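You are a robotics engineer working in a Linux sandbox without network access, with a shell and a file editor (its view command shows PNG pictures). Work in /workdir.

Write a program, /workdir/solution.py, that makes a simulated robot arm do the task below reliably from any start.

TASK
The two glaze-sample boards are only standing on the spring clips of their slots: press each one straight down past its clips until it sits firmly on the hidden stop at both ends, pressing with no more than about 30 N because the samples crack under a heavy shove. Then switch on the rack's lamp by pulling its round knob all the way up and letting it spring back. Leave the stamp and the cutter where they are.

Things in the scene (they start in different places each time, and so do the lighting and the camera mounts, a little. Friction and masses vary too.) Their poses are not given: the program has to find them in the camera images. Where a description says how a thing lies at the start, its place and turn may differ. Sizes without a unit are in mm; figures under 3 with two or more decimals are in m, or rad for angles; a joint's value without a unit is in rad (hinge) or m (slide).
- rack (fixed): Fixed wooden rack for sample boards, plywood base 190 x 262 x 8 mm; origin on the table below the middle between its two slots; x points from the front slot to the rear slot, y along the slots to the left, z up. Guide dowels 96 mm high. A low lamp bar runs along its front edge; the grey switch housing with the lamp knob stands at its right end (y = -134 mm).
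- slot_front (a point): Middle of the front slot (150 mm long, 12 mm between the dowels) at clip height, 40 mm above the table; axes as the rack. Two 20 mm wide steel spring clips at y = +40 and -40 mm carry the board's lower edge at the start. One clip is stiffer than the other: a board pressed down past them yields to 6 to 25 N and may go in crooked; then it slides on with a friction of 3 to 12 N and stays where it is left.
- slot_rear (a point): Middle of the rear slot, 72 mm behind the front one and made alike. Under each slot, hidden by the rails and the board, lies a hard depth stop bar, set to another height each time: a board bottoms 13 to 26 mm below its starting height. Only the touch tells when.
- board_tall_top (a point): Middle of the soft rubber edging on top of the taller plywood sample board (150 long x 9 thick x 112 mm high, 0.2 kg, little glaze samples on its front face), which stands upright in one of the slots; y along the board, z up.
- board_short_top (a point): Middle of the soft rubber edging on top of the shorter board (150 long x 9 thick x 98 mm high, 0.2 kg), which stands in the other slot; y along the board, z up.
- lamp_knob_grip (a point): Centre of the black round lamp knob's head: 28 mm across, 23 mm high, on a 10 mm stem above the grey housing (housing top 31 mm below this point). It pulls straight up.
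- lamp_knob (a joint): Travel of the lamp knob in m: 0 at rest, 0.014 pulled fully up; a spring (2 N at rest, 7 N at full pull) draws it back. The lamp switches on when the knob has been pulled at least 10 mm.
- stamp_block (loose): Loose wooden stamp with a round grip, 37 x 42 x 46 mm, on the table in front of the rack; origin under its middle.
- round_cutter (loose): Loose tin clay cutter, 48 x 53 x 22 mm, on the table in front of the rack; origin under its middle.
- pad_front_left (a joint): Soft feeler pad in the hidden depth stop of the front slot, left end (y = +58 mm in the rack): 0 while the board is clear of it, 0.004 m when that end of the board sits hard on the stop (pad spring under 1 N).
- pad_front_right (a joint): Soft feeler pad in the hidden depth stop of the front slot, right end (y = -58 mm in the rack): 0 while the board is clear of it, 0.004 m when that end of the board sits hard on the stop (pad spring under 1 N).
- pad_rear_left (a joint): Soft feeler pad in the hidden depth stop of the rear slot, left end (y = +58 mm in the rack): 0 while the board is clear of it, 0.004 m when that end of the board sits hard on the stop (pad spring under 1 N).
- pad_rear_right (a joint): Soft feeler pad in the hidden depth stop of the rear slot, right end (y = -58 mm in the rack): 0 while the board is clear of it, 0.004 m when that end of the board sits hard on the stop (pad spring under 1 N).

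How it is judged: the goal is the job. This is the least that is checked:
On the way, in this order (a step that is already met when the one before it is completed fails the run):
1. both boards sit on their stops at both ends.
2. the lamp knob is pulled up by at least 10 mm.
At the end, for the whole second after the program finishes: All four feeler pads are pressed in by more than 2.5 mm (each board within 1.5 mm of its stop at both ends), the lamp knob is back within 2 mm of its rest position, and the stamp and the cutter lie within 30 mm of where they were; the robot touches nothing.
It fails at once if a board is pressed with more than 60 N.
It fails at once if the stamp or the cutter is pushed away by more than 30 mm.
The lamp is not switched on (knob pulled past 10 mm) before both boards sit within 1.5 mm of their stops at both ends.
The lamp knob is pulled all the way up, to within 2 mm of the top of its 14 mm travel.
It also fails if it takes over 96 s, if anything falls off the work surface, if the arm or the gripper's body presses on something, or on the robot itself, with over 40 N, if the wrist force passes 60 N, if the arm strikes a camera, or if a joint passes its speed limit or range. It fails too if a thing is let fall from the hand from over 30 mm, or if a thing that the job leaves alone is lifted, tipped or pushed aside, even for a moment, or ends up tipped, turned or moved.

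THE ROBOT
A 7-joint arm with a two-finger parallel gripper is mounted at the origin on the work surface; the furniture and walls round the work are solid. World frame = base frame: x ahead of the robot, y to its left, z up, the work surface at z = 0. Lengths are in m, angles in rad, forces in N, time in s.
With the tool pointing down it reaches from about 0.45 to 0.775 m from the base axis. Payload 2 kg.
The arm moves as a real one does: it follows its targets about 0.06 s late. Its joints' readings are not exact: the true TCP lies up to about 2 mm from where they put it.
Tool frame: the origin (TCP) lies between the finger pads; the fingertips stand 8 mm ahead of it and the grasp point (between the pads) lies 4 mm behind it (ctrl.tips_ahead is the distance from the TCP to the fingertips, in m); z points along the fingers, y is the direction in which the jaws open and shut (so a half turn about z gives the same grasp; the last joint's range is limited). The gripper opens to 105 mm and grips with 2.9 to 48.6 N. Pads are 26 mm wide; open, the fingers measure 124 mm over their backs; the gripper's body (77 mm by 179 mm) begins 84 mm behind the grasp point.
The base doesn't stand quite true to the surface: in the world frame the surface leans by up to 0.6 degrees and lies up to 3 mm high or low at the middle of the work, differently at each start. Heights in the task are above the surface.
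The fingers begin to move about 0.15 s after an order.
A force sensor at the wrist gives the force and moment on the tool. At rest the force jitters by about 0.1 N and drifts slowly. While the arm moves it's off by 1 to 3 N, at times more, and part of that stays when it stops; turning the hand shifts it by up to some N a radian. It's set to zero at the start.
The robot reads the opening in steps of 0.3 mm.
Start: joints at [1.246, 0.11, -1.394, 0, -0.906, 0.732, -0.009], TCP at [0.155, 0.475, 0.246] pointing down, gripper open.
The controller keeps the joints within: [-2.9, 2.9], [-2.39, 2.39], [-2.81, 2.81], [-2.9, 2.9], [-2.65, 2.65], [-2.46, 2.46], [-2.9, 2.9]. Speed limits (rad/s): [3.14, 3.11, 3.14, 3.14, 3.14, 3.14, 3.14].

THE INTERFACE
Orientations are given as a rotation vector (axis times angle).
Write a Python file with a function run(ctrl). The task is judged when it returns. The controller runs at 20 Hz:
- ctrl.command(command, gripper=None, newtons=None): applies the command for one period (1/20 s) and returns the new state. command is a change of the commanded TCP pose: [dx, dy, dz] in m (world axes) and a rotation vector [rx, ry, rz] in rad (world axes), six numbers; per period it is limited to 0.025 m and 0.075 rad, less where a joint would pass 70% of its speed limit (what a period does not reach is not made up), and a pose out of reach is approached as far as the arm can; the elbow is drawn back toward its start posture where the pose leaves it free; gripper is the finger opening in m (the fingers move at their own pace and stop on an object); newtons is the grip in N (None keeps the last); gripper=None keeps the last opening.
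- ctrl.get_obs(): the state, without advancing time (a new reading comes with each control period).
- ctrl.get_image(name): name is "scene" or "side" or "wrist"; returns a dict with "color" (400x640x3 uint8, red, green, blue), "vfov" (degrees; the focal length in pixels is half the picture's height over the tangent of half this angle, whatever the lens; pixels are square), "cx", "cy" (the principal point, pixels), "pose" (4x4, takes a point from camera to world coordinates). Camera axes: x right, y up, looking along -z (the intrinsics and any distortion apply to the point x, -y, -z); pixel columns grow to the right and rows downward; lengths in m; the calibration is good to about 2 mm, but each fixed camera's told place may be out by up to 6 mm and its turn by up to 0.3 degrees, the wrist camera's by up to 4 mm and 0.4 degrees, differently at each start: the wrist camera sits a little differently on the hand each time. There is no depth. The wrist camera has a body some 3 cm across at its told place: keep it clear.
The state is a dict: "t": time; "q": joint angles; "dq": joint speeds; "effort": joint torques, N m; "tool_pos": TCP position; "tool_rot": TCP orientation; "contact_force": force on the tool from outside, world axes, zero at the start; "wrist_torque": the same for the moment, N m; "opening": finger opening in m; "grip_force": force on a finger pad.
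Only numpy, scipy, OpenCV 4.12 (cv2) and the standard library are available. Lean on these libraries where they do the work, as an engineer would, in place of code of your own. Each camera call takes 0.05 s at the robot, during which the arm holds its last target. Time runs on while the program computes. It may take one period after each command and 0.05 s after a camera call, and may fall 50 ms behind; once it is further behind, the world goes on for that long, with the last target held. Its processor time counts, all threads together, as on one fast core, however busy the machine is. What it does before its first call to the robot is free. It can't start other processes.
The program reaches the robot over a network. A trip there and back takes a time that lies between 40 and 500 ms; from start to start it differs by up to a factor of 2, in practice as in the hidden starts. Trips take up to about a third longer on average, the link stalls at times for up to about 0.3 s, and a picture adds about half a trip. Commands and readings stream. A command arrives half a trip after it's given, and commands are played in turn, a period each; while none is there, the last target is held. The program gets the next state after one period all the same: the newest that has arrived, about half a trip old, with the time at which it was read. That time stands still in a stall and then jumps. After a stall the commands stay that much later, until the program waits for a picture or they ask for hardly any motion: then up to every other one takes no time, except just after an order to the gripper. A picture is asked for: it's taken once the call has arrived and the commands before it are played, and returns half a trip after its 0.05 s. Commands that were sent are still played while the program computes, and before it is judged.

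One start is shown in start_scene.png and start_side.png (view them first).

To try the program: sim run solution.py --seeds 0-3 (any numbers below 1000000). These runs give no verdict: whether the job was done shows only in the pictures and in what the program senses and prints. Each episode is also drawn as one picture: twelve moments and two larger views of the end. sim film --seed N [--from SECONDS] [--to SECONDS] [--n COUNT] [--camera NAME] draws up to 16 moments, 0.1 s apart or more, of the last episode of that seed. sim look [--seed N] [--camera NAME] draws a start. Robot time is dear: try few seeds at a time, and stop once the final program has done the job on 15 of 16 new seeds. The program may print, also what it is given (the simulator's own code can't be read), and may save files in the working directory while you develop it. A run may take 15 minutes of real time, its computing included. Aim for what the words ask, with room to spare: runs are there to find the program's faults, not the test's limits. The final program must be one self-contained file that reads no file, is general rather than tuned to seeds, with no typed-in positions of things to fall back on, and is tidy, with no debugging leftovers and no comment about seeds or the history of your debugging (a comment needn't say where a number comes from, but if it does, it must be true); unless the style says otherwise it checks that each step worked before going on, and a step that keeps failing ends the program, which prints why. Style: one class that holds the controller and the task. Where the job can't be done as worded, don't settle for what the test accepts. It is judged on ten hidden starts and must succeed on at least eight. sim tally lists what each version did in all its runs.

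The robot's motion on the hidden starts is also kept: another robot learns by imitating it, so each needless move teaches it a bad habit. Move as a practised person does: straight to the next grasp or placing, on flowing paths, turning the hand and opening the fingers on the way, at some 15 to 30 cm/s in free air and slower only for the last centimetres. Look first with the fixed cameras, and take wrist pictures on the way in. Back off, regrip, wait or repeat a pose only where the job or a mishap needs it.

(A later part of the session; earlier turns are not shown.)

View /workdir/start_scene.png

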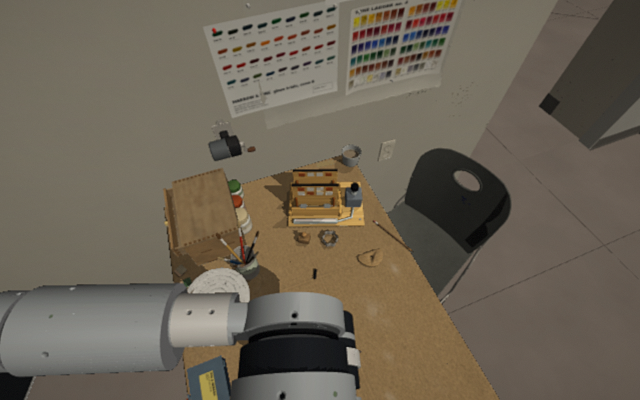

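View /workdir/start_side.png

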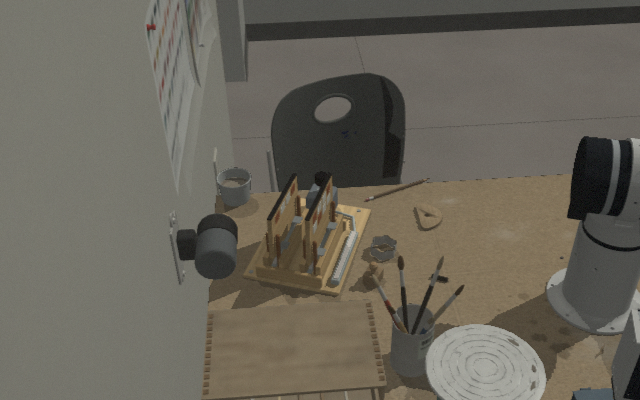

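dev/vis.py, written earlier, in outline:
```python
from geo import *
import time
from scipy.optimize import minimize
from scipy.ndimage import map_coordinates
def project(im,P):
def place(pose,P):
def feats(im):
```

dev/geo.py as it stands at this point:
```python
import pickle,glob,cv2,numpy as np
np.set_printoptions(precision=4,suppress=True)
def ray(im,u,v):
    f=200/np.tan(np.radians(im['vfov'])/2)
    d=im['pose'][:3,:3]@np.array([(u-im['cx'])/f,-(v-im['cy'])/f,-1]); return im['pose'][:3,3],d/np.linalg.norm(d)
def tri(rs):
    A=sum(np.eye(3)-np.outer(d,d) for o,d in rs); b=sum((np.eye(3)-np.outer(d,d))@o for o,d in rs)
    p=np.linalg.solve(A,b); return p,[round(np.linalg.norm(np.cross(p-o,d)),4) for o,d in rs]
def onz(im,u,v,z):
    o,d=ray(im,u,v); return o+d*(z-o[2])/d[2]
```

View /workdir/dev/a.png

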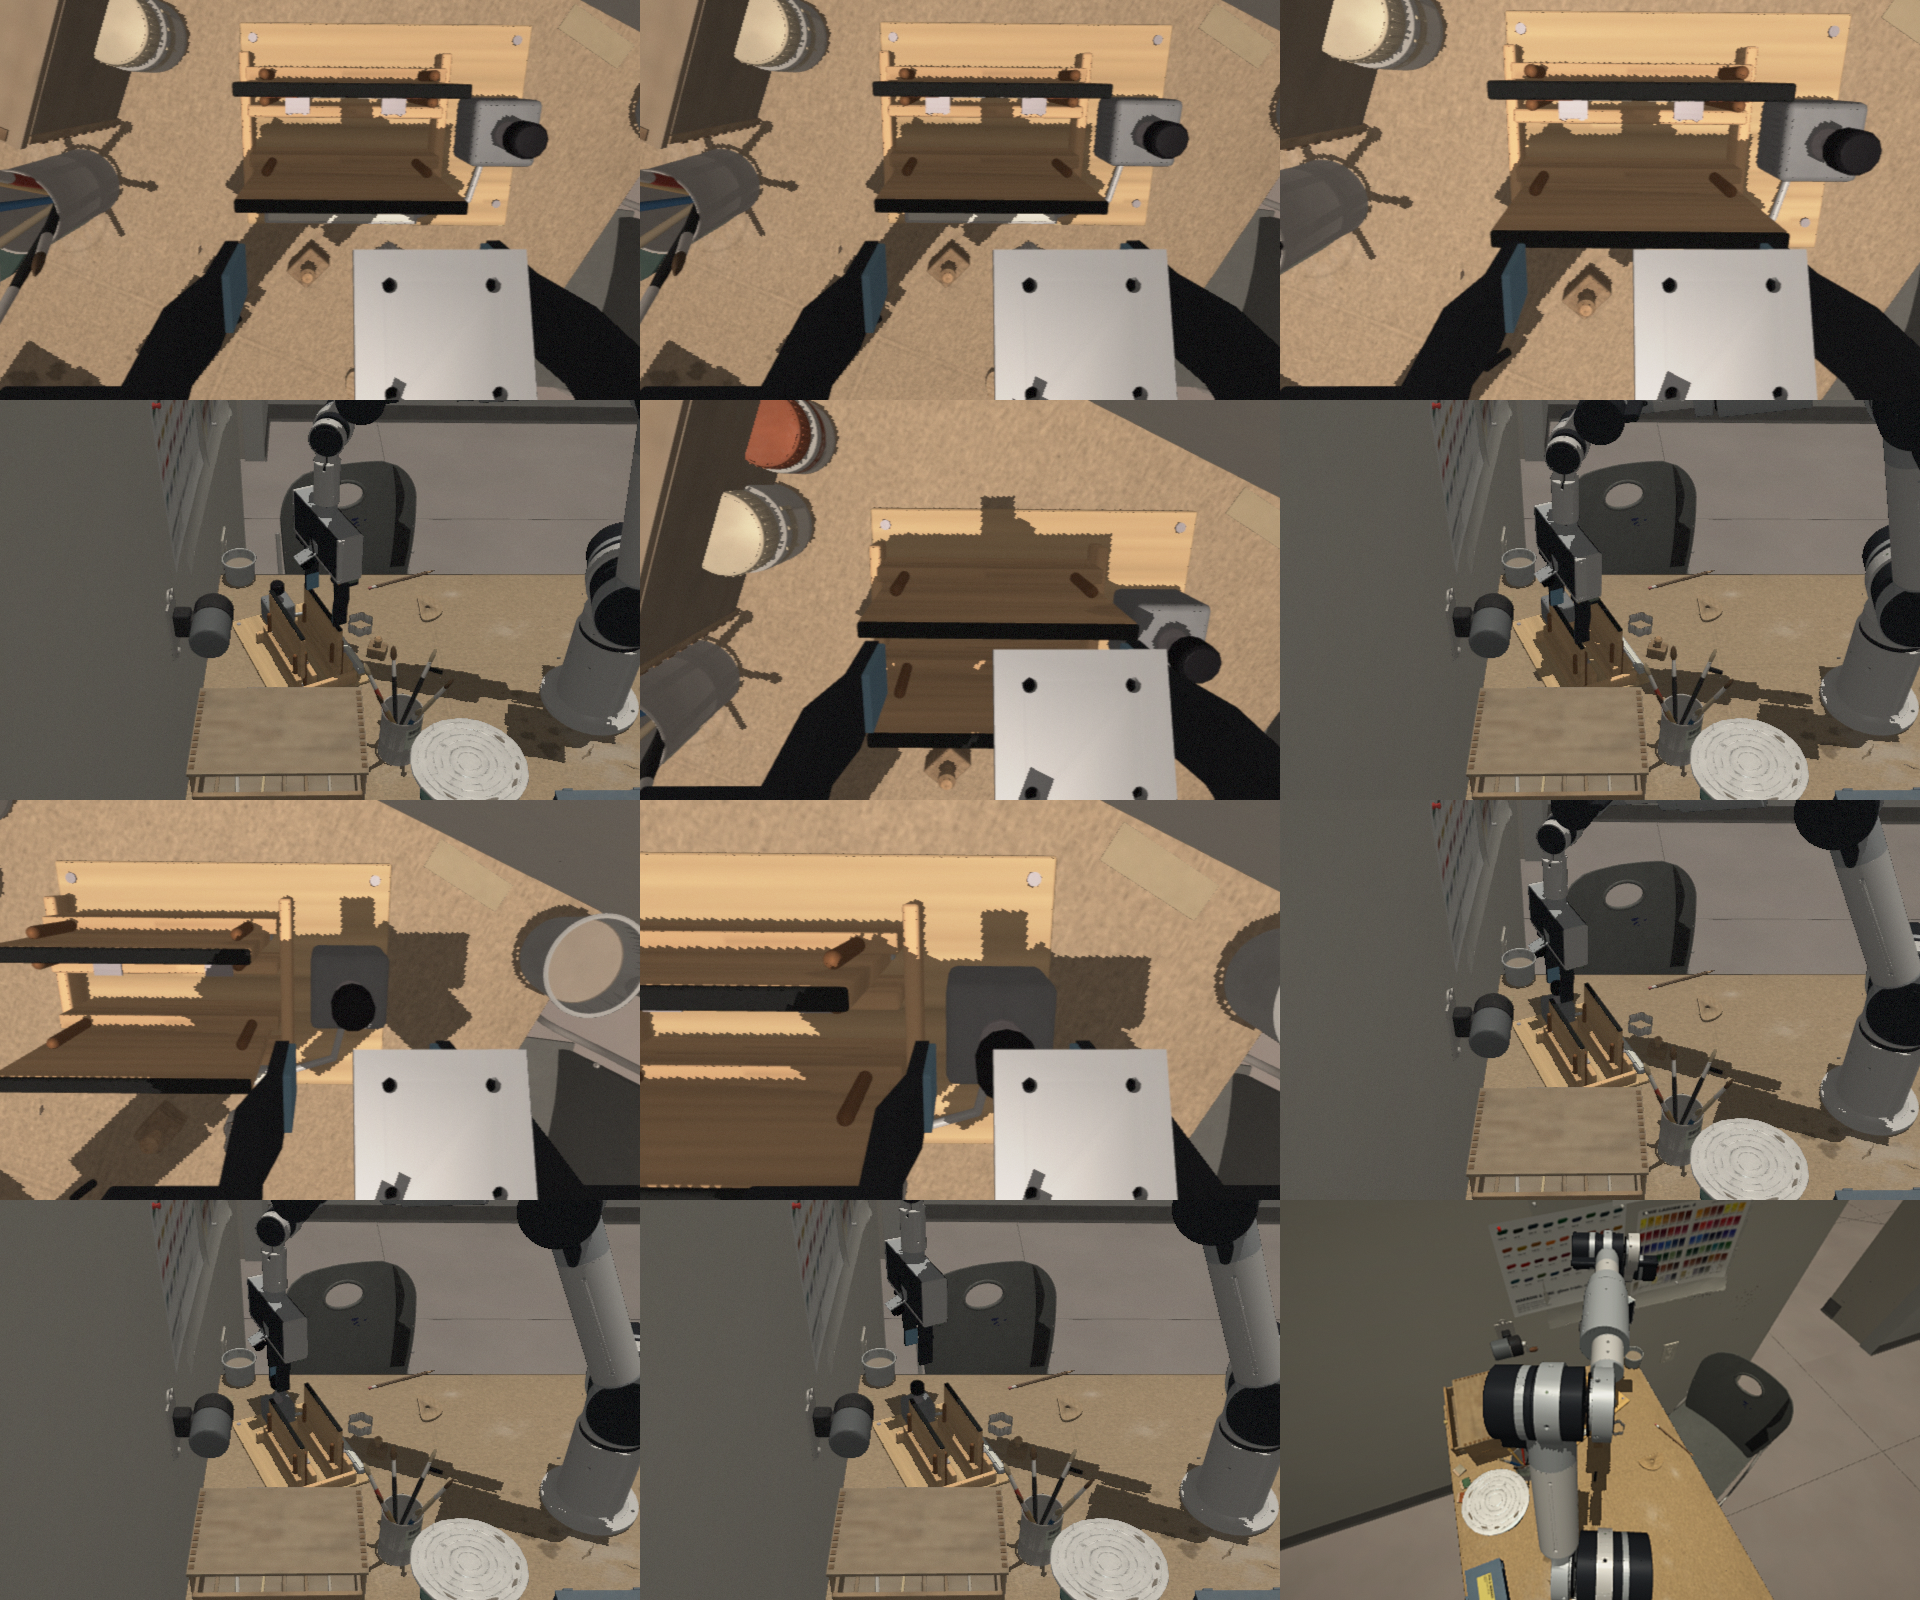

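```bash
cd /workdir; cat > dev/v4.py <<'E'
from vis import *
from scipy.spatial.transform import Rotation as R
t=[]
for f in sorted(glob.glob('dev/p0_*.pkl')):
    d=pickle.load(open(f,'rb')); im=d['wrist']; o=d['obs']
    P=np.array([[x,s*.0526,z] for s in(1,-1) for x in(-.013,.013) for z in (.008,-.016)])
    uv=project(im,R.from_rotvec(o['tool_rot']).apply(P)+o['tool_pos'])
    r=[]
    for x0 in (205,465):
        I=cv2.resize((255*(im['color'][225:345,x0:x0+62]/255)**.6).astype(np.uint8),None,fx=4,fy=4,interpolation=cv2.INTER_CUBIC)
        for u,v in uv: cv2.circle(I,(int((u-x0+.5)*4),int((v-225+.5)*4)),3,(0,255,0),-1)
        r.append(I)
    t.append(np.hstack(r))
cv2.imwrite('dev/a.png',np.vstack([np.hstack(t[i:i+4]) for i in range(0,16,4)])[...,::-1])
d=pickle.load(open(sorted(glob.glob('dev/p0_*.pkl'))[0],'rb'))
for px in ((610,380),(590,380),(572,368),(565,372),(495,392)):
  o,r=ray(d['scene'],px[0]/2.5,px[1]/2.5)
  print([o+r*(x-o[0])/r[0] for x in (.64,.66,.68)])
E
python3 dev/v4.py
```

View /workdir/dev/a.png

```text
[array([ 0.64  , -0.0286,  0.2188]), array([ 0.66  , -0.0303,  0.1987]), array([ 0.68  , -0.032 ,  0.1787])]
[array([ 0.64  , -0.0057,  0.2296]), array([ 0.66  , -0.0067,  0.2099]), array([ 0.68  , -0.0078,  0.1901])]
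[array([0.64  , 0.0095, 0.2573]), array([0.66  , 0.0089, 0.2384]), array([0.68  , 0.0082, 0.2194])]
[array([0.64  , 0.0187, 0.2548]), array([0.66  , 0.0183, 0.2358]), array([0.68  , 0.018 , 0.2167])]
[array([0.64  , 0.1004, 0.2597]), array([0.66  , 0.1024, 0.2408]), array([0.68  , 0.1043, 0.2219])]
```

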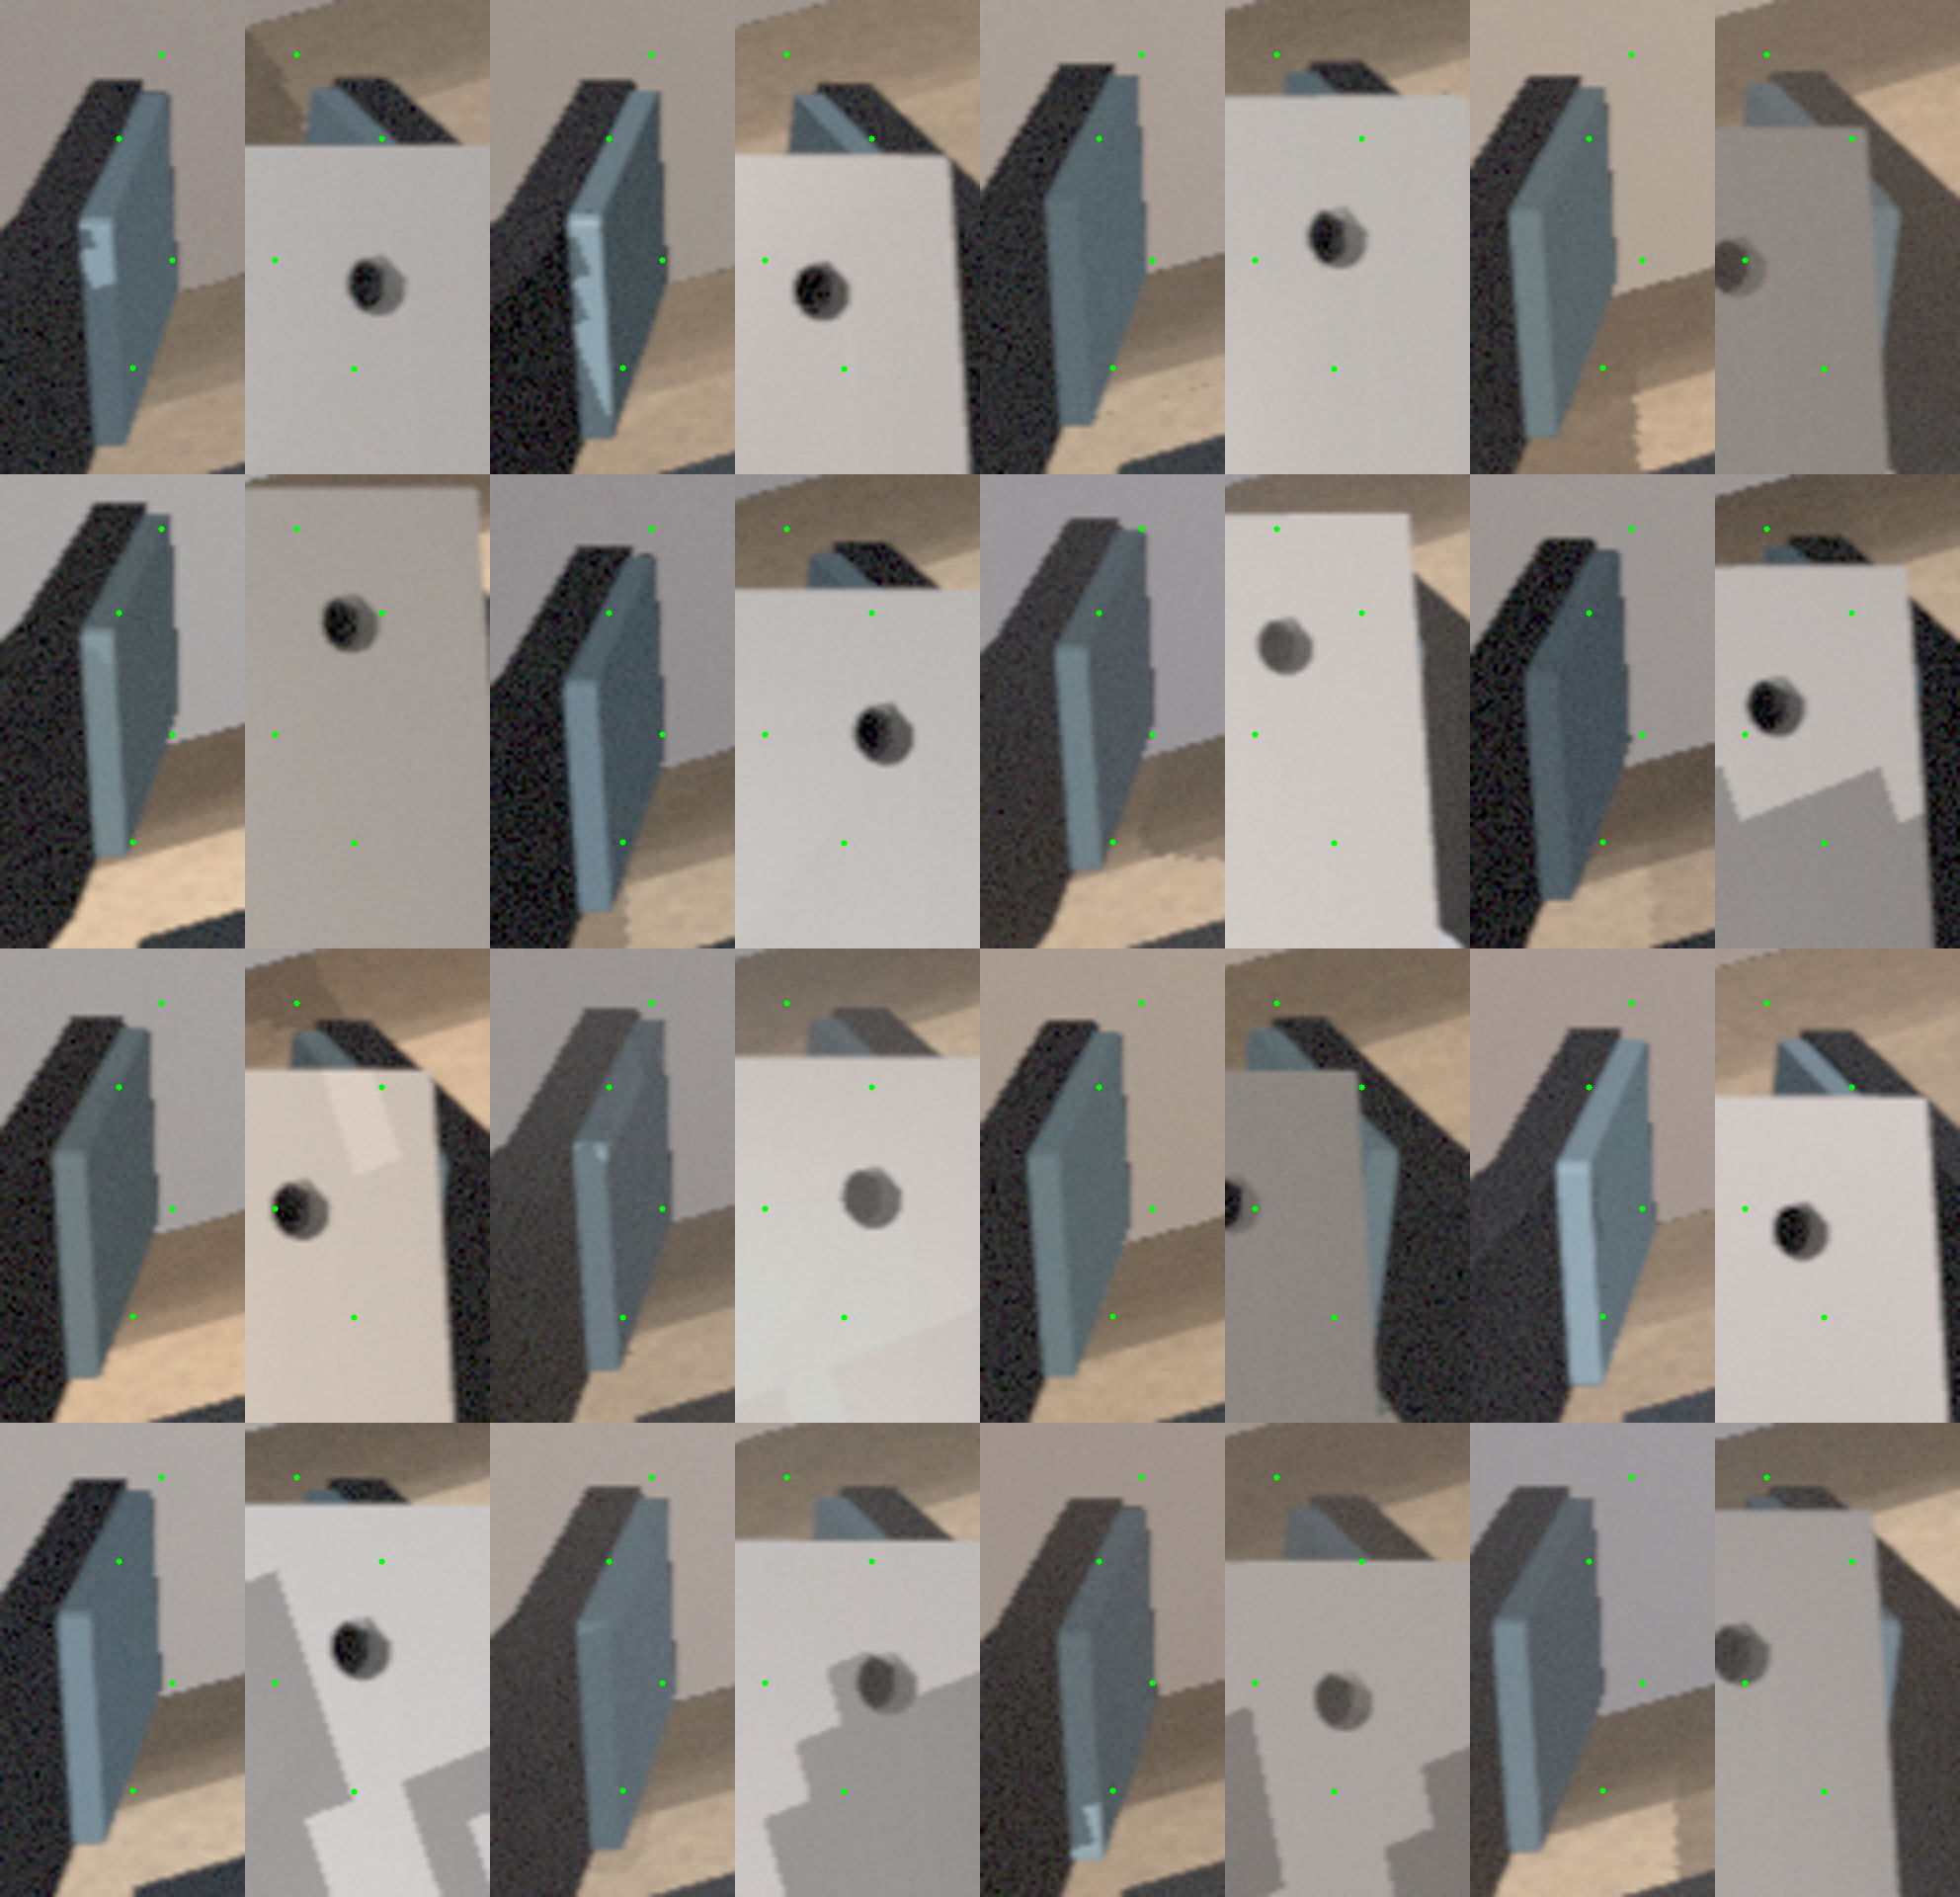

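```bash
cd /workdir; cat > solution.py <<'E'
"""Seat the two glaze-sample boards in their rack, then pull the lamp knob.

The fixed cameras find the rack and one wrist picture on the way in refines it.
The open fingers press each board at two points of its top edge, which keeps it
level; the wrist force tells when it sits on its stop. Units: m, rad, N, s.
"""
import itertools

import cv2
import numpy as np
from scipy.interpolate import BSpline
from scipy.ndimage import map_coordinates
from scipy.optimize import least_squares
from scipy.spatial.transform import Rotation, Slerp

PERIOD = 0.05
UP = np.array([0.0, 0.0, 1.0])

# The rack, in its own frame.
SLOT_X = (-0.036, 0.036)
TOP_ORDERS = ((0.152, 0.138), (0.138, 0.152))  # heights of the front and rear board tops
EDGING_SIZE = np.array([0.009, 0.150, 0.004])
KNOB = np.array([0.0, -0.134, 0.092])
KNOB_RADIUS, KNOB_HEIGHT, KNOB_TRAVEL = 0.014, 0.023, 0.014
LAMP_X, LAMP_Z = -0.087, 0.020
CLIPS_PASSED = 0.008  # a board this deep is past its clips and not yet on its stop
DEEPEST_STOP = 0.026

# The arm.
STIFFNESS = 6000.0    # contact force per metre of commanded travel
SENSOR_HEIGHT = 0.20  # force sensor above the fingertips
GRASP_BEHIND = 0.004
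FREE_SPEED, CONTACT_SPEED, ACCELERATION = 0.30, 0.015, 0.7
LOOK_HEIGHT = 0.24
STANDOFF = 0.007      # where the slow approach to a board begins

CLIP_FORCE, SEAT_FORCE, PULL_FORCE, BUMP_FORCE = 28.0, 24.0, 15.0, 35.0
KNOB_OPENING = 0.055
KNOB_GRIPS = (20.0, 35.0)


class StepFailed(Exception):
    """A step of the job could not be done."""


class RackJob:
    """Holds the controller and does the task."""

    def __init__(self, ctrl):
        self.ctrl = ctrl
        self.obs = ctrl.get_obs()
        self.pos = np.array(self.obs["tool_pos"])              # commanded TCP pose
        self.rot = Rotation.from_rotvec(self.obs["tool_rot"])
        self.sent = [self.pos]                                 # every commanded position
        self.lag = 4                                           # periods from command to reading
        self.stale = 0                                         # periods without a new reading
        self.zero = np.zeros(6)                                # wrench read in free air
        self.rack = None                                       # x, y, z, yaw
        self.tops = None                                       # middles of the board tops, world
        self.knob = None                                       # centre of the knob, world

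    def run(self):
        try:
            self.find_rack()
            self.swing_over_rack()
            self.measure_rack()
            for name, top in zip(("front", "rear"), self.tops):
                self.seat_board(name, top)
            self.pull_knob()
            print("Done: both boards are seated and the knob was pulled and released.")
        except (StepFailed, self.ctrl.MotionError) as why:
            print("Stopped:", why)

    # ------------------------------------------------------------------ geometry

    @staticmethod
    def to_world(rack, points):
        return Rotation.from_euler("z", rack[3]).apply(points) + rack[:3]

    @staticmethod
    def focal_length(image):
        return image["color"].shape[0] / 2 / np.tan(np.radians(image["vfov"]) / 2)

    def project(self, image, points):
        cam = (points - image["pose"][:3, 3]) @ image["pose"][:3, :3]
        scale = self.focal_length(image) / -cam[..., 2]
        return np.stack([image["cx"] + scale * cam[..., 0], image["cy"] - scale * cam[..., 1]], -1)

    def hand_rotation(self):
        """Pointing down, jaws along the boards, wrist camera toward the rack's rear."""
        return Rotation.from_euler("yz", [np.pi, self.rack[3]])

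    # -------------------------------------------------------------------- vision

    @staticmethod
    def log_channel(image, channel):
        return np.log(cv2.GaussianBlur(image["color"][..., channel].astype(np.float32), (0, 0), 0.7) + 10)

    def evidence(self, image, near):
        """Maps (0..1) of thin dark bars, dark blobs and white bars, sized for things at `near`."""
        px_per_m = self.focal_length(image) / np.linalg.norm(image["pose"][:3, 3] - near)

        def contrast(channel, operation, width, full):
            size = int(width * px_per_m) | 1
            kernel = cv2.getStructuringElement(cv2.MORPH_RECT, (size, size))
            return np.minimum(cv2.morphologyEx(self.log_channel(image, channel), operation, kernel) / full, 1)

        return {"edging": contrast(0, cv2.MORPH_BLACKHAT, 0.020, 0.6),
                "knob": contrast(0, cv2.MORPH_BLACKHAT, 0.045, 1.0),
                "lamp": contrast(2, cv2.MORPH_TOPHAT, 0.030, 0.6)}

    def match_rack(self, images, low, high, cell, yaws, heights, weights):
        """Best (score 0..1, rack pose) for origins between the corners `low` and `high`."""
        pad = int(0.15 / cell)
        xs, ys = (np.arange(-pad, (b - a) / cell + pad) * cell + a for a, b in zip(low, high))
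        grid = np.dstack(np.meshgrid(xs, ys, indexing="ij"))
        rows, cols = len(xs) - 2 * pad, len(ys) - 2 * pad
        along = np.linspace(-0.068, 0.068, 7)
        parts = [("edging", [(x, y, z - 0.002) for y in along]) for x, z in zip(SLOT_X, heights)]
        parts += [("knob", [KNOB]), ("lamp", [(LAMP_X, y, LAMP_Z) for y in along])]

        scores = np.zeros((len(yaws), rows, cols), np.float32)
        for image, maps in images:
            seen = np.zeros_like(scores)
            for kind, points in parts:
                plane = np.dstack([grid, np.full(grid.shape[:2], points[0][2])])
                pixels = self.project(image, plane).astype(np.float32)
                from_above = cv2.remap(maps[kind], pixels, None, cv2.INTER_LINEAR) * weights[kind] / len(points)
                for layer, yaw in zip(seen, yaws):
                    for i, j, _ in np.rint(self.to_world([0, 0, 0, yaw], points) / cell).astype(int) + pad:
                        layer += from_above[i:i + rows, j:j + cols]
            if len(images) > 1:  # let the cameras disagree by a cell
                seen = np.array([cv2.dilate(layer, None) for layer in seen])
            scores += seen
        k, i, j = np.unravel_index(scores.argmax(), scores.shape)
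        perfect = len(images) * sum(weights[kind] for kind, _ in parts)
        return scores[k, i, j] / perfect, np.array([xs[i + pad], ys[j + pad], 0.0, yaws[k]])

    def find_rack(self):
        """Search the whole reach in front of the robot with both fixed cameras."""
        low, high = np.array([0.30, -0.60]), np.array([0.80, 0.60])
        yaws = np.radians(np.arange(-66, 67, 3))
        weights = {"edging": 1.0, "knob": 0.7, "lamp": 0.7}
        for _ in range(2):
            images = [self.ctrl.get_image(name) for name in ("scene", "side")]
            images = [(image, self.evidence(image, np.r_[(low + high) / 2, 0.1])) for image in images]
            score, self.rack = max((self.match_rack(images, low, high, 0.004, yaws, heights, weights)
                                    for heights in TOP_ORDERS), key=lambda match: match[0])
            if score > 0.6:
                return
        raise StepFailed(f"the fixed cameras do not show the rack (match {score:.2f})")

    def fit_outlines(self, image, rack, heights):
        """Fit the outlines of both edgings and the knob to a picture's dark-to-light edges.

        Returns the share of the worst part's outline that was found, the rack pose, and
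        the world positions of the two board tops and the knob.
        """
        box = (np.array(list(itertools.product((-0.5, 0.5), (-0.5, 0.5), (-1, 0)))) * EDGING_SIZE)
        cylinder = np.array([(KNOB_RADIUS * np.cos(a), KNOB_RADIUS * np.sin(a), z * KNOB_HEIGHT)
                             for a in np.linspace(0, 2 * np.pi, 24, endpoint=False) for z in (-0.5, 0.5)])
        nominal = np.array([(SLOT_X[0], 0, heights[0]), (SLOT_X[1], 0, heights[1]), KNOB])
        brightness = self.log_channel(image, 0)

        def centres(params):  # after the rack pose come the boards' small x, y offsets in their slots
            return nominal + np.pad(params[4:].reshape(2, 2), ((0, 1), (0, 1)))

        def pixels(params, part, points):
            return self.project(image, self.to_world(params[:4], centres(params)[part] + points))

        def outline(params, part, shape):
            hull = cv2.convexHull(pixels(params, part, shape).astype(np.float32), returnPoints=False).ravel()
            corners = shape[np.append(hull, hull[0])]
            sides = np.diff(pixels(params, part, corners), axis=0)
            lengths = np.linalg.norm(sides, axis=1)
            ends = np.r_[0, np.cumsum(lengths)]
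            spots = np.arange(0.5, ends[-1], 2.0)
            points = np.column_stack([np.interp(spots, ends, axis) for axis in corners.T])
            normals = (sides[:, ::-1] * [1, -1] / lengths[:, None])[np.searchsorted(ends, spots) - 1]
            return np.full(len(spots), part), points, normals

        params = np.r_[rack, np.zeros(4)]
        for search in (8, 6, 3, 2):
            outlines = [outline(params, part, shape) for part, shape in enumerate((box, box, cylinder))]
            part, points, normals = (np.concatenate(column) for column in zip(*outlines))
            start = pixels(params, part, points)
            shifts = np.arange(-search - 1, search + 1.1, 0.25)
            probes = start[:, None] + shifts[:, None] * normals[:, None]
            profile = map_coordinates(brightness, [probes[..., 1], probes[..., 0]], order=1, mode="nearest")
            # A step counts by its size and by how black its inner side is.
            black = np.array([np.median(profile[part == k].min(axis=1)) for k in range(3)])[part]
            profile = np.minimum(profile, black[:, None] + 0.8)
            rise = profile[:, 8:] - profile[:, :-8]
            edge = start + shifts[4:-4][rise.argmax(axis=1), None] * normals
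            found = rise.max(axis=1) > 0.12

            def misfit(p):
                return np.sum((pixels(p, part, points) - edge) * normals, axis=1)

            params = least_squares(lambda p: np.r_[misfit(p)[found], p[4:] / 0.002], params,
                                   loss="soft_l1", f_scale=0.5, x_scale="jac", max_nfev=12).x
        good = found & (np.abs(misfit(params)) < 1.2)
        share = min(good[part == k].mean() for k in range(3))
        return share, params[:4], self.to_world(params[:4], centres(params))

    def measure_rack(self):
        """Locate both board tops and the knob with the wrist camera."""
        yaws = self.rack[3] + np.radians(np.arange(-7.5, 7.6, 1.5))
        weights = {"edging": 1.0, "knob": 0.7, "lamp": 0.0}
        for _ in range(2):
            image = self.ctrl.get_image("wrist")
            images = [(image, self.evidence(image, self.rack[:3] + TOP_ORDERS[0][1] * UP))]
            fits = []
            for heights in TOP_ORDERS:
                _, rack = self.match_rack(images, self.rack[:2] - 0.024, self.rack[:2] + 0.024,
                                          0.002, yaws, heights, weights)
                fits.append(self.fit_outlines(image, rack, heights))
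            share, rack, centres = max(fits, key=lambda fit: fit[0])
            if share > 0.5 and abs(rack[2]) < 0.012:
                self.rack, self.tops, self.knob = rack, centres[:2], centres[2]
                self.obs = self.ctrl.get_obs()
                self.zero += self.wrench()
                return
        raise StepFailed(f"the wrist camera does not show the boards and the knob (fit {share:.2f})")

    # -------------------------------------------------------------------- motion

    def wrench(self):
        return np.r_[self.obs["contact_force"], self.obs["wrist_torque"]] - self.zero

    def step(self, pos, rot=None, **gripper):
        """Command a TCP pose for one period."""
        rot = self.rot if rot is None else rot
        before = self.obs["t"]
        self.obs = self.ctrl.command(np.r_[pos - self.pos, (rot * self.rot.inv()).as_rotvec()], **gripper)
        self.pos, self.rot = np.array(pos), rot
        self.sent.append(self.pos)
        self.stale = 0 if self.obs["t"] > before else self.stale + 1

    def glide(self, corners, end_speed=0.0, **gripper):
        """Move along the rounded line through `corners`, squaring the hand to the rack on the way."""
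        corners = np.vstack([self.pos, corners])
        degree = min(2, len(corners) - 1)
        knots = np.pad(np.linspace(0, 1, len(corners) - degree + 1), degree, mode="edge")
        path = BSpline(knots, corners, degree)(np.linspace(0, 1, 300))
        pieces = np.linalg.norm(np.diff(path, axis=0), axis=1)
        gone = np.r_[0, np.cumsum(pieces)]
        speed = np.sqrt(np.minimum(2 * ACCELERATION * gone, end_speed ** 2 + 2 * ACCELERATION * (gone[-1] - gone)))
        speed = np.minimum(speed, FREE_SPEED)
        times = np.r_[0, np.cumsum(2 * pieces / (speed[1:] + speed[:-1]))]
        turn = Slerp([0, 1], Rotation.concatenate([self.rot, self.hand_rotation()]))
        lags = []
        for t in np.linspace(0, times[-1], int(np.ceil(times[-1] / PERIOD)) + 1)[1:]:
            self.step([np.interp(t, times, axis) for axis in path.T],
                      turn(np.interp(t, times, gone / gone[-1])), **gripper)
            if np.linalg.norm(self.wrench()[:3]) > BUMP_FORCE:
                raise StepFailed("the hand ran into something")
            if np.interp(t, times, speed) > 0.1:
                lags.append(np.linalg.norm(np.array(self.sent[:-25:-1]) - self.obs["tool_pos"], axis=1).argmin())
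        if len(lags) >= 20:
            self.lag = int(np.median(lags)) + 1

    def swing_over_rack(self):
        """Swing round the base, within the arm's reach, to above the front slot."""
        goal = self.to_world(self.rack, [SLOT_X[0], 0.0, LOOK_HEIGHT])
        polar = [(np.hypot(x, y), np.arctan2(y, x), z) for x, y, z in (self.pos, goal)]
        self.glide([(r * np.cos(a), r * np.sin(a), z) for r, a, z in np.linspace(*polar, 12)[1:]])

    def hop_to(self, goal, clear, end_speed=0.0, **gripper):
        """Arch over the height `clear` and come straight down on `goal`."""
        corners = [np.r_[goal[:2], clear], goal]
        if self.pos[2] < clear:
            corners.insert(0, np.r_[self.pos[:2], clear])
        self.glide(corners, end_speed, **gripper)

    def travel_allowed(self, sign, force, backlog):
        """How far the command may go on up (+1) or down (-1) without passing `force`.

        Commands that no reading reflects yet are counted as if they all met a hard stop.
        """
        felt = -sign * self.wrench()[2]
        unseen = sign * (self.pos[2] - self.sent[max(0, len(self.sent) - 1 - self.lag - backlog)][2])
        return (force - felt) / STIFFNESS - unseen

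    # --------------------------------------------------------------------- steps

    def seat_board(self, name, top):
        """Press a board down until it stands still on its stop under a centred load."""
        touch = top[2] + self.ctrl.tips_ahead
        self.hop_to(np.r_[top[:2], touch + STANDOFF], touch + STANDOFF + 0.015, CONTACT_SPEED)
        across, along = Rotation.from_euler("z", self.rack[3]).as_matrix().T[:2]
        backlog = firm = 0
        touched = False
        for _ in range(int(20 / PERIOD)):
            backlog = max(backlog, self.stale)
            wrench, height = self.wrench(), self.obs["tool_pos"][2]
            if not touched and wrench[2] > 3 and abs(height - touch) < 0.005:
                touched, touch = True, height
            depth = touch - height
            if depth > DEEPEST_STOP + 0.008:
                raise StepFailed(f"the fingers found no stop under the {name} board")
            force = SEAT_FORCE if depth > CLIPS_PASSED else CLIP_FORCE
            lead = height - self.pos[2]
            down = min(self.travel_allowed(-1, force, backlog), force / STIFFNESS + 0.0012 - lead)
            down = np.clip(down, 0, CONTACT_SPEED * PERIOD)
            self.step(self.pos - down * UP)
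            firm = firm + (not self.stale) if depth > CLIPS_PASSED and wrench[2] > SEAT_FORCE - 3 else 0
            if firm >= 6:
                print(f"The {name} board sits {depth * 1000:.0f} mm down, pressed with {wrench[2]:.0f} N.")
                return
        raise StepFailed(f"the {name} board does not go down")

    def pull_knob(self):
        """Grip the knob, pull it against its upper stop and let it go."""
        grasp = self.knob - GRASP_BEHIND * UP
        self.hop_to(grasp, self.tops[:, 2].max() + self.ctrl.tips_ahead, gripper=KNOB_OPENING)
        for _ in range(40):
            self.step(self.pos, gripper=0.0, newtons=KNOB_GRIPS[0])
            if self.obs["grip_force"] > 0.7 * KNOB_GRIPS[0]:
                break
        start = self.obs["tool_pos"][2]
        backlog = firm = 0
        for _ in range(int(12 / PERIOD)):
            backlog = max(backlog, self.stale)
            rise = self.obs["tool_pos"][2] - start
            up = self.travel_allowed(1, PULL_FORCE, backlog) + max(0, KNOB_TRAVEL - 0.002 - rise)
            self.step(self.pos + np.clip(up, 0, 0.03 * PERIOD) * UP)
            firm = firm + (not self.stale) if -self.wrench()[2] > PULL_FORCE - 3 else 0
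            if firm >= 3 or rise > 0.022:
                break
        print(rise, self.wrench())
        for _ in range(40):
            self.step(self.pos, gripper=KNOB_OPENING)
            if self.obs["opening"] > 0.034:
                break
        self.glide([grasp + 0.07 * UP])


def run(ctrl):
    RackJob(ctrl).run()
E
cat > dev/v5.py <<'E'
import sys; sys.path.insert(0,'.')
from geo import *
import solution as S, time
class C:
    def __init__(s,ims): s.ims=ims
    def get_obs(s): return dict(tool_pos=np.zeros(3),tool_rot=np.zeros(3),contact_force=np.zeros(3),wrist_torque=np.zeros(3))
    def get_image(s,n): return s.ims[n]
def spy(j,n):
    f=getattr(j,n)
    def g(*a):
        r=f(*a); print('  ',n,round(float(r[0]),2),*[x.ravel()*1000 for x in r[1:]]); return r
    setattr(j,n,g)
np.set_printoptions(precision=1,suppress=True,linewidth=200)
if __name__=='__main__':
  for f in sorted(glob.glob('dev/p0_*.pkl')):
    j=S.RackJob(C(pickle.load(open(f,'rb')))); spy(j,'match_rack'); t=time.process_time(); j.find_rack(); print(time.process_time()-t)
  L,ims,p,tops=pickle.load(open('dev/p1_41.pkl','rb'))
  for k in (2,3):
    j=S.RackJob(C(dict(wrist=ims[k]))); j.rack=p; spy(j,'match_rack'); spy(j,'fit_outlines'); t=time.process_time(); j.measure_rack(); print(time.process_time()-t)
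E
python3 dev/v5.py
```

```text
   match_rack 0.68 [ 484.  -140.     0.  -418.9]
   match_rack 0.95 [ 484.  -132.     0.  -418.9]
0.10096608900000004
   match_rack 0.76 [ 484.  -144.     0.  -157.1]
   match_rack 0.92 [ 484.  -136.     0.  -157.1]
0.08011416100000002
   match_rack 0.92 [ 512.  -104.     0.   418.9]
   match_rack 0.65 [ 504.  -104.     0.   418.9]
0.08045584100000003
   match_rack 0.94 [ 528.  -152.     0.  -209.4]
   match_rack 0.68 [ 536.  -148.     0.  -209.4]
0.08099237100000001
   match_rack 0.73 [ 552.  -120.     0.  -418.9]
   match_rack 0.95 [ 548.  -128.     0.  -418.9]
0.09268751600000003
   match_rack 0.8 [ 508.  -164.     0.  -104.7]
   match_rack 0.94 [ 516.  -168.     0.  -104.7]
0.08228716199999986
   match_rack 0.83 [ 540.  -196.     0.  -209.4]
   match_rack 0.6 [ 536.  -192.     0.  -209.4]
0.08235797199999983
   match_rack 0.91 [520.  -80.    0.  104.7]
   match_rack 0.73 [528.  -88.    0.  104.7]
0.08254485200000006
   match_rack 0.79 [500.  -88.    0.  209.4]
   match_rack 0.61 [492.  -84.    0.  209.4]
0.08195590200000002
   match_rack 0.74 [544.  -76.    0.   52.4]
   match_rack 0.97 [540.  -76.    0.   52.4]
0.08385972199999991
   match_rack 0.89 [ 508.  -108.     0.   104.7]
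   match_rack 0.7 [ 504.  -112.     0.   104.7]
0.08318742200000018
   match_rack 0.9 [ 496.   -96.     0.  -523.6]
   match_rack 0.64 [ 500.  -104.     0.  -523.6]
0.08205769200000002
   match_rack 0.78 [ 480.  -132.     0.    52.4]
   match_rack 0.85 [ 480.  -136.     0.    52.4]
0.0842689029999999
   match_rack 0.82 [476. -80.   0.   0.]
   match_rack 0.96 [480.  -88.    0.  -52.4]
0.0912677449999999
   match_rack 0.94 [508.  -84.    0.   52.4]
   match_rack 0.75 [512.  -80.    0.   52.4]
0.08481888300000007
   match_rack 0.87 [ 520. -184.    0. -576.]
   match_rack 0.62 [ 532.  -192.     0.  -628.3]
0.08435555299999997
   match_rack 1.0 [514.  -98.    0.  366.5]
   fit_outlines 0.86 [ 521.7 -125.3  -46.3  409.6] [ 477.2 -137.1  105.7  546.2  -80.1   91.7  575.1 -248.2   45.7]
   match_rack 1.0 [ 514.  -102.     0.   392.7]
   fit_outlines 0.85 [ 521.2 -121.9  -40.   408.6] [ 471.8 -130.4   98.   553.3  -95.9  112.   574.4 -244.8   52. ]
   match_rack 1.0 [514.  -98.    0.  366.5]
   fit_outlines 0.86 [ 521.7 -125.3  -46.3  409.6] [ 477.2 -137.1  105.7  546.2  -80.1   91.7  575.1 -248.2   45.7]
   match_rack 1.0 [ 514.  -102.     0.   392.7]
   fit_outlines 0.85 [ 521.2 -121.9  -40.   408.6] [ 471.8 -130.4   98.   553.3  -95.9  112.   574.4 -244.8   52. ]
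Traceback (most recent call last):
  File "/workdir/dev/v5.py", line 19, in <module>
    j=S.RackJob(C(dict(wrist=ims[k]))); j.rack=p; spy(j,'match_rack'); spy(j,'fit_outlines'); t=time.process_time(); j.measure_rack(); print(time.process_time()-t)
                                                                                                                     ~~~~~~~~~~~~~~^^
  File "/workdir/solution.py", line 224, in measure_rack
    raise StepFailed(f"the wrist camera does not show the boards and the knob (fit {share:.2f})")
solution.StepFailed: the wrist camera does not show the boards and the knob (fit 0.86)
```

```bash
cd /workdir; python3 - <<'E'
s=open('solution.py').read()
s=s.replace('''        def centres(params):  # after the rack pose come the boards' small x, y offsets in their slots
            return nominal + np.pad(params[4:].reshape(2, 2), ((0, 1), (0, 1)))
''','''        # Parameters: rack pose (4), the boards' x, y play in their slots (4), each outline's blur (3).
        def centres(params):
            return nominal + np.pad(params[4:8].reshape(2, 2), ((0, 1), (0, 1)))
''')
s=s.replace("np.r_[rack, np.zeros(4)]","np.r_[rack, np.zeros(7)]")
s=s.replace("* normals, axis=1)\n","* normals, axis=1) + p[8 + part]\n")
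s=s.replace("p[4:] / 0.002]","p[4:8] / 0.001, p[8:]]")
open('solution.py','w').write(s)
E
cat > dev/v6.py <<'E'
from v5 import *
import scipy.optimize
def ls(*a,**k):
    r=scipy.optimize.least_squares(*a,**k); print('     ',r.x[:8]*1000,r.x[8:],r.cost,r.nfev); return r
S.least_squares=ls
L,ims,p,tops=pickle.load(open('dev/p1_41.pkl','rb'))
for k in (2,):
    j=S.RackJob(C(dict(wrist=ims[k]))); j.rack=p; spy(j,'match_rack'); spy(j,'fit_outlines'); t=time.process_time()
    try: j.measure_rack()
    except Exception as e: print(e)
    print(time.process_time()-t)
I=cv2.resize((255*(ims[2]['color'][60:240,220:570]/255)**.6).astype(np.uint8),None,fx=5,fy=5,interpolation=cv2.INTER_CUBIC)
cv2.imwrite('dev/a.png',I[...,::-1])
E
python3 dev/v6.py
```

View /workdir/dev/a.png

```text
   match_rack 1.0 [514.  -98.    0.  366.5]
      [514.7 -99.2   1.3 409.6   0.1  -2.7   0.8  -4.1] [-2.  -0.7 -2.6] 85.77121770891856 12
      [ 517.8 -101.6   -0.4  409.7   -2.1   -0.8   -0.9   -0.4] [-2.  -0.7 -1.5] 71.6874250589459 12
      [ 517.7 -101.9    0.1  409.6   -1.7   -0.5   -0.7   -0.2] [-1.9 -0.7 -2.2] 37.88175993797554 7
      [ 517.7 -101.8    0.3  409.4   -1.6   -0.6   -0.7   -0.3] [-1.8 -0.7 -1.8] 26.047791804543614 5
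   fit_outlines 0.96 [ 517.7 -101.8    0.3  409.4] [ 483.4 -117.4  152.3  550.2  -88.1  138.3  571.  -224.8   92.3]
   match_rack 1.0 [ 514.  -102.     0.   392.7]
      [ 514.8 -101.9    2.9  411.1   -2.2   -1.     2.2   -0.3] [-1.7 -1.2 -3.9] 187.94937146050484 12
      [516.3 -95.1  14.9 409.5  -2.9  -7.   -1.9   0.9] [-2.  -1.6 -4.1] 66.67840740716733 12
      [516.4 -95.3  14.3 409.5  -3.1  -7.1  -1.9   1.7] [-1.9 -1.5 -2.7] 46.03099734577366 8
      [516.4 -95.2  14.3 409.4  -3.1  -7.2  -1.9   1.8] [-1.8 -1.5 -1.9] 30.093371257660557 8
   fit_outlines 0.82 [516.4 -95.2  14.3 409.4] [ 483.4 -117.4  152.3  547.   -80.   166.3  569.8 -218.1  106.3]
0.12311464700000008
```

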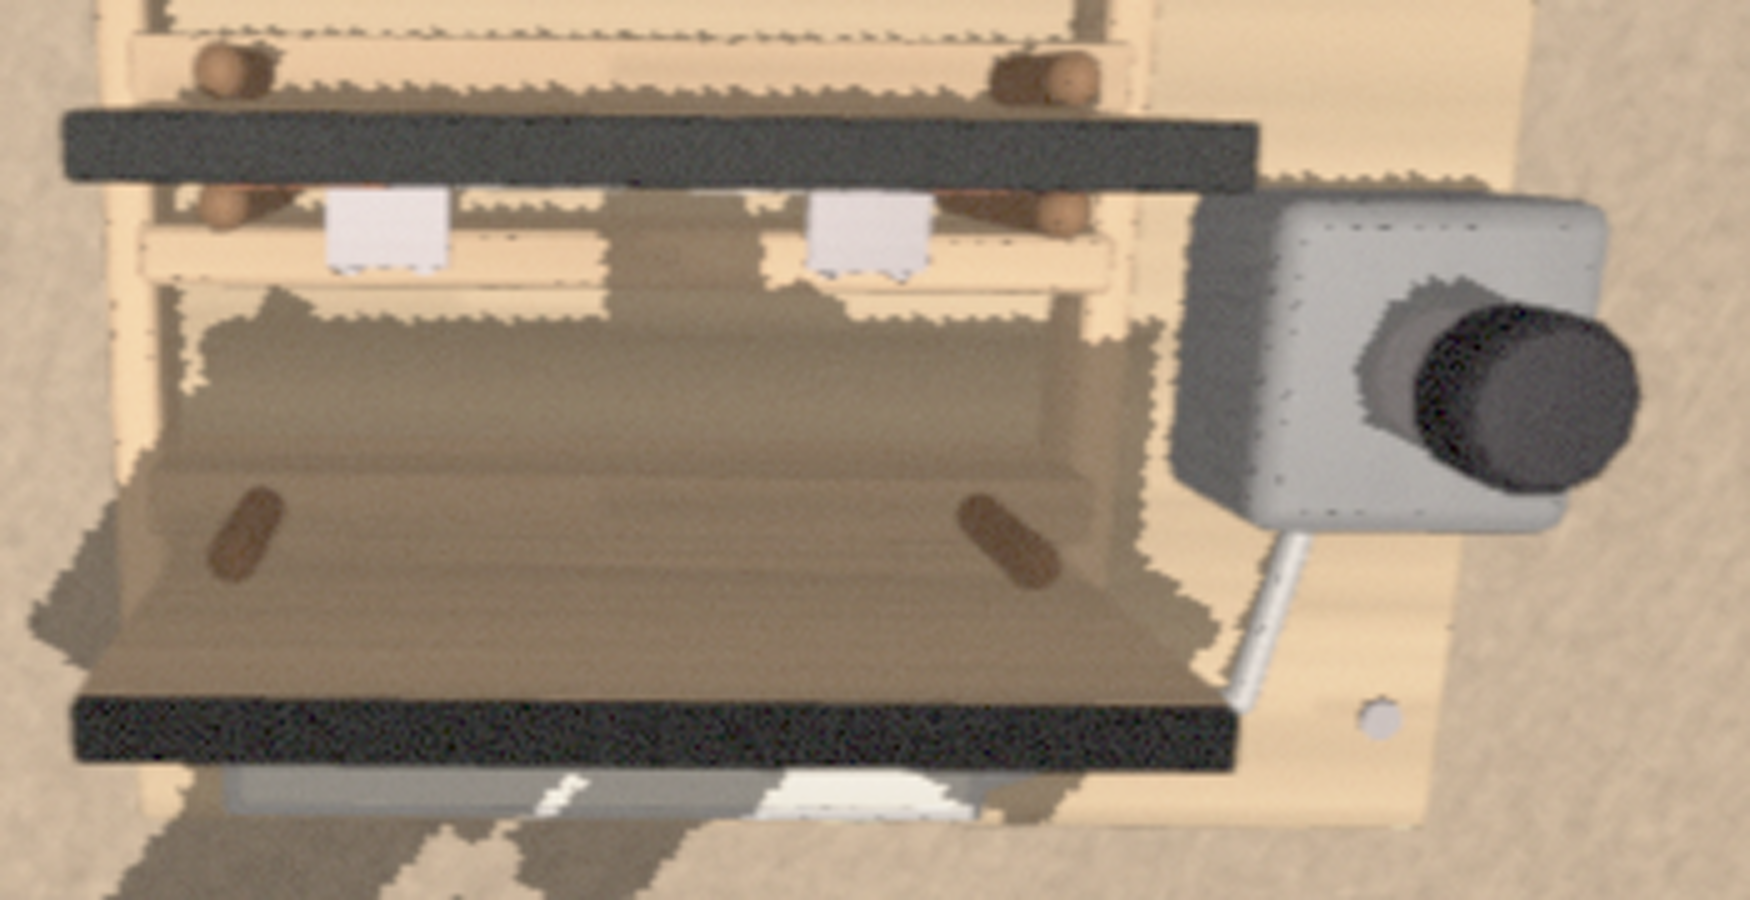

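```bash
cd /workdir; python3 - <<'E'
s=open('solution.py').read()
s=s.replace("0.150, 0.004])","0.150, 0.002])")
s=s.replace('''        Returns the share of the worst part's outline that was found, the rack pose, and
        the world positions of the two board tops and the knob.
''','''        Returns the cost of the fit, the share of the worst part's outline that was found,
        the rack pose, and the world positions of the two board tops and the knob.
''')
s=s.replace('''        good = found & (np.abs(misfit(params)) < 1.2)
        share = min(good[part == k].mean() for k in range(3))
        return share, params''','''        miss = np.where(found, np.minimum(np.abs(misfit(params)), 2), 2)
        cost = np.sum(miss ** 2) + (params[2] / 0.002) ** 2 + np.sum((params[4:8] / 0.001) ** 2)
        share = min(np.mean(miss[part == k] < 1.2) for k in range(3))
        return cost, share, params''')
s=s.replace("share, rack, centres = max(fits,","_, share, rack, centres = min(fits,")
open('solution.py','w').write(s)
E
sed -i 's/x.ravel()\*1000/np.ravel(x)*1000/' dev/v5.py
cat > dev/harness.py <<'E'
import numpy as np, pickle, time
S={'__name__':'sol'}; exec(open('/workdir/solution.py').read(),S)
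class W:
    def __init__(s,c): s.c=c; s.L=[]; s.I=[]; s.tips_ahead=c.tips_ahead; s.MotionError=c.MotionError; s.tag=''
    def get_obs(s): return s.c.get_obs()
    def get_image(s,n):
        i=s.c.get_image(n); s.I.append((n,i)); return i
    def command(s,c,**k):
        o=s.c.command(c,**k); j=s.j
        s.L.append(dict(o,cmd=j.pos+c[:3],tag=s.tag,zero=j.zero.copy(),lag=j.lag,d=np.array(c))); return o
def run(ctrl):
    w=W(ctrl); j=S['RackJob'](w); w.j=j
    for n in ('swing_over_rack','seat_board','pull_knob','glide'):
        def mk(n,f):
            def g(*a,**k):
                t=w.tag; w.tag=n[:5]; r=f(*a,**k); w.tag=t; return r
            return g
        setattr(j,n,mk(n,getattr(j,n)))
    try: j.run()
    finally:
        name='r_%d_%d'%(j.rack[0]*1000,-j.rack[1]*1000); print(name,j.rack,j.tops[:,2],'lag',j.lag)
        pickle.dump(dict(L=w.L,I=w.I,rack=j.rack,tops=j.tops,knob=j.knob),open('/workdir/dev/%s.pkl'%name,'wb'))
E
cat > dev/show.py <<'E'
from geo import *
import sys
from scipy.spatial.transform import Rotation as R
d=pickle.load(open('dev/%s.pkl'%sys.argv[1],'rb')); n=int(sys.argv[2]); M=R.from_euler('z',d['rack'][3]).as_matrix()
Rg=R.from_euler('yz',[np.pi,d['rack'][3]])
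np.set_printoptions(precision=1,suppress=True,linewidth=200,floatmode='fixed')
for i,o in enumerate(d['L']):
    if i%n==0 and (o['tag']!='glide' or len(sys.argv)>3):
        F=(o['contact_force']-o['zero'][:3])@M; T=(o['wrist_torque']-o['zero'][3:])@M
        print(i,'%.2f'%o['t'],o['tag'],o['lag'],'z%.1f'%(o['tool_pos'][2]*1e3),(o['tool_pos']-o['cmd'])@M*1e3,'F',F,'ry %.0f %.0f rx %.0f'%(1e3*(T[0]-.2*F[1])/F[2],1e3*(T[0]-.3*F[1])/F[2],-1e3*(T[1]+.2*F[0])/F[2]) if abs(F[2])>4 else '','roll %.2f'%np.degrees((R.from_rotvec(o['tool_rot'])*Rg.inv()).as_rotvec()@M)[0],'%.1f %.1f'%(o['opening']*1e3,o['grip_force']))
E
python3 dev/v6.py | grep fit_; sim run dev/harness.py --seeds 4-7
```

```text
   fit_outlines 115.84 [917.8] [ 517.6 -102.    -0.3  409.5] [ 483.5 -117.4  151.7  550.2  -88.1  137.7  570.9 -224.9   91.7]
   fit_outlines 461.31 [868.4] [516.7 -96.1  13.  409. ] [ 483.3 -117.5  151.   552.4  -92.6  165.   570.  -219.   105. ]
seed 4: ran (15.63 s, 0.13 s of it while the program computed)
  peaks (forces smoothed over 0.04 s; joint_speed as a share of its limit): {'wrist_N': 23.45, 'joint_speed': 0.23}
  printed:
    The front board sits 16 mm down, pressed with 21 N.
    The rear board sits 15 mm down, pressed with 22 N.
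    0.014341259249429125 [  2.33107876  -7.21875737 -19.37823189  -1.40004297  -0.47923573
      -0.01959966]
    Done: both boards are seated and the knob was pulled and released.
    r_542_195 [ 5.42323799e-01 -1.95893459e-01 -2.36176307e-04 -2.17035603e-01] [0.15176382 0.13776382] lag 5
seed 5: ran (18.62 s, 0.15 s of it while the program computed)
  peaks (forces smoothed over 0.04 s; joint_speed as a share of its limit): {'wrist_N': 23.39, 'joint_speed': 0.28}
  printed:
    The front board sits 20 mm down, pressed with 22 N.
    The rear board sits 18 mm down, pressed with 23 N.
    0.014277388685221895 [  5.68037513   2.85226706 -15.67722315   0.54435125  -1.20140284
      -0.03081929]
    Done: both boards are seated and the knob was pulled and released.
    r_551_128 [ 0.55132547 -0.12872921 -0.00298651 -0.39969224] [0.13501349 0.14901349] lag 5
seed 6: ran (20.79 s, 0.17 s of it while the program computed)
  peaks (forces smoothed over 0.04 s; joint_speed as a share of its limit): {'wrist_N': 22.62, 'joint_speed': 0.27}
  printed:
    The front board sits 18 mm down, pressed with 23 N.
    The rear board sits 24 mm down, pressed with 22 N.
    0.014287808472317226 [  2.99882044  -1.54021013 -17.57773912  -0.24333617  -0.66667507
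       0.02195091]
    Done: both boards are seated and the knob was pulled and released.
    r_512_167 [ 0.51266162 -0.16719189  0.00463073 -0.08576267] [0.14263073 0.15663073] lag 8
seed 7: ran (18.67 s, 0.14 s of it while the program computed)
  peaks (forces smoothed over 0.04 s; joint_speed as a share of its limit): {'wrist_N': 24.47, 'joint_speed': 0.24}
  printed:
    The front board sits 24 mm down, pressed with 22 N.
    The rear board sits 21 mm down, pressed with 24 N.
    0.014164098375701498 [  5.85134274  -4.98806889 -15.48444999  -0.87740822  -1.23455352
      -0.04893976]
    Done: both boards are seated and the knob was pulled and released.
    r_524_78 [ 0.52493875 -0.07865123  0.00328607  0.14333392] [0.15528607 0.14128607] lag 6
seed 4 drawn, picture: /workdir/pics/film_21_4.png
seed 5 drawn, picture: /workdir/pics/film_21_5.png
seed 6 drawn, picture: /workdir/pics/film_21_6.png
seed 7 drawn, picture: /workdir/pics/film_21_7.png
4 run
```

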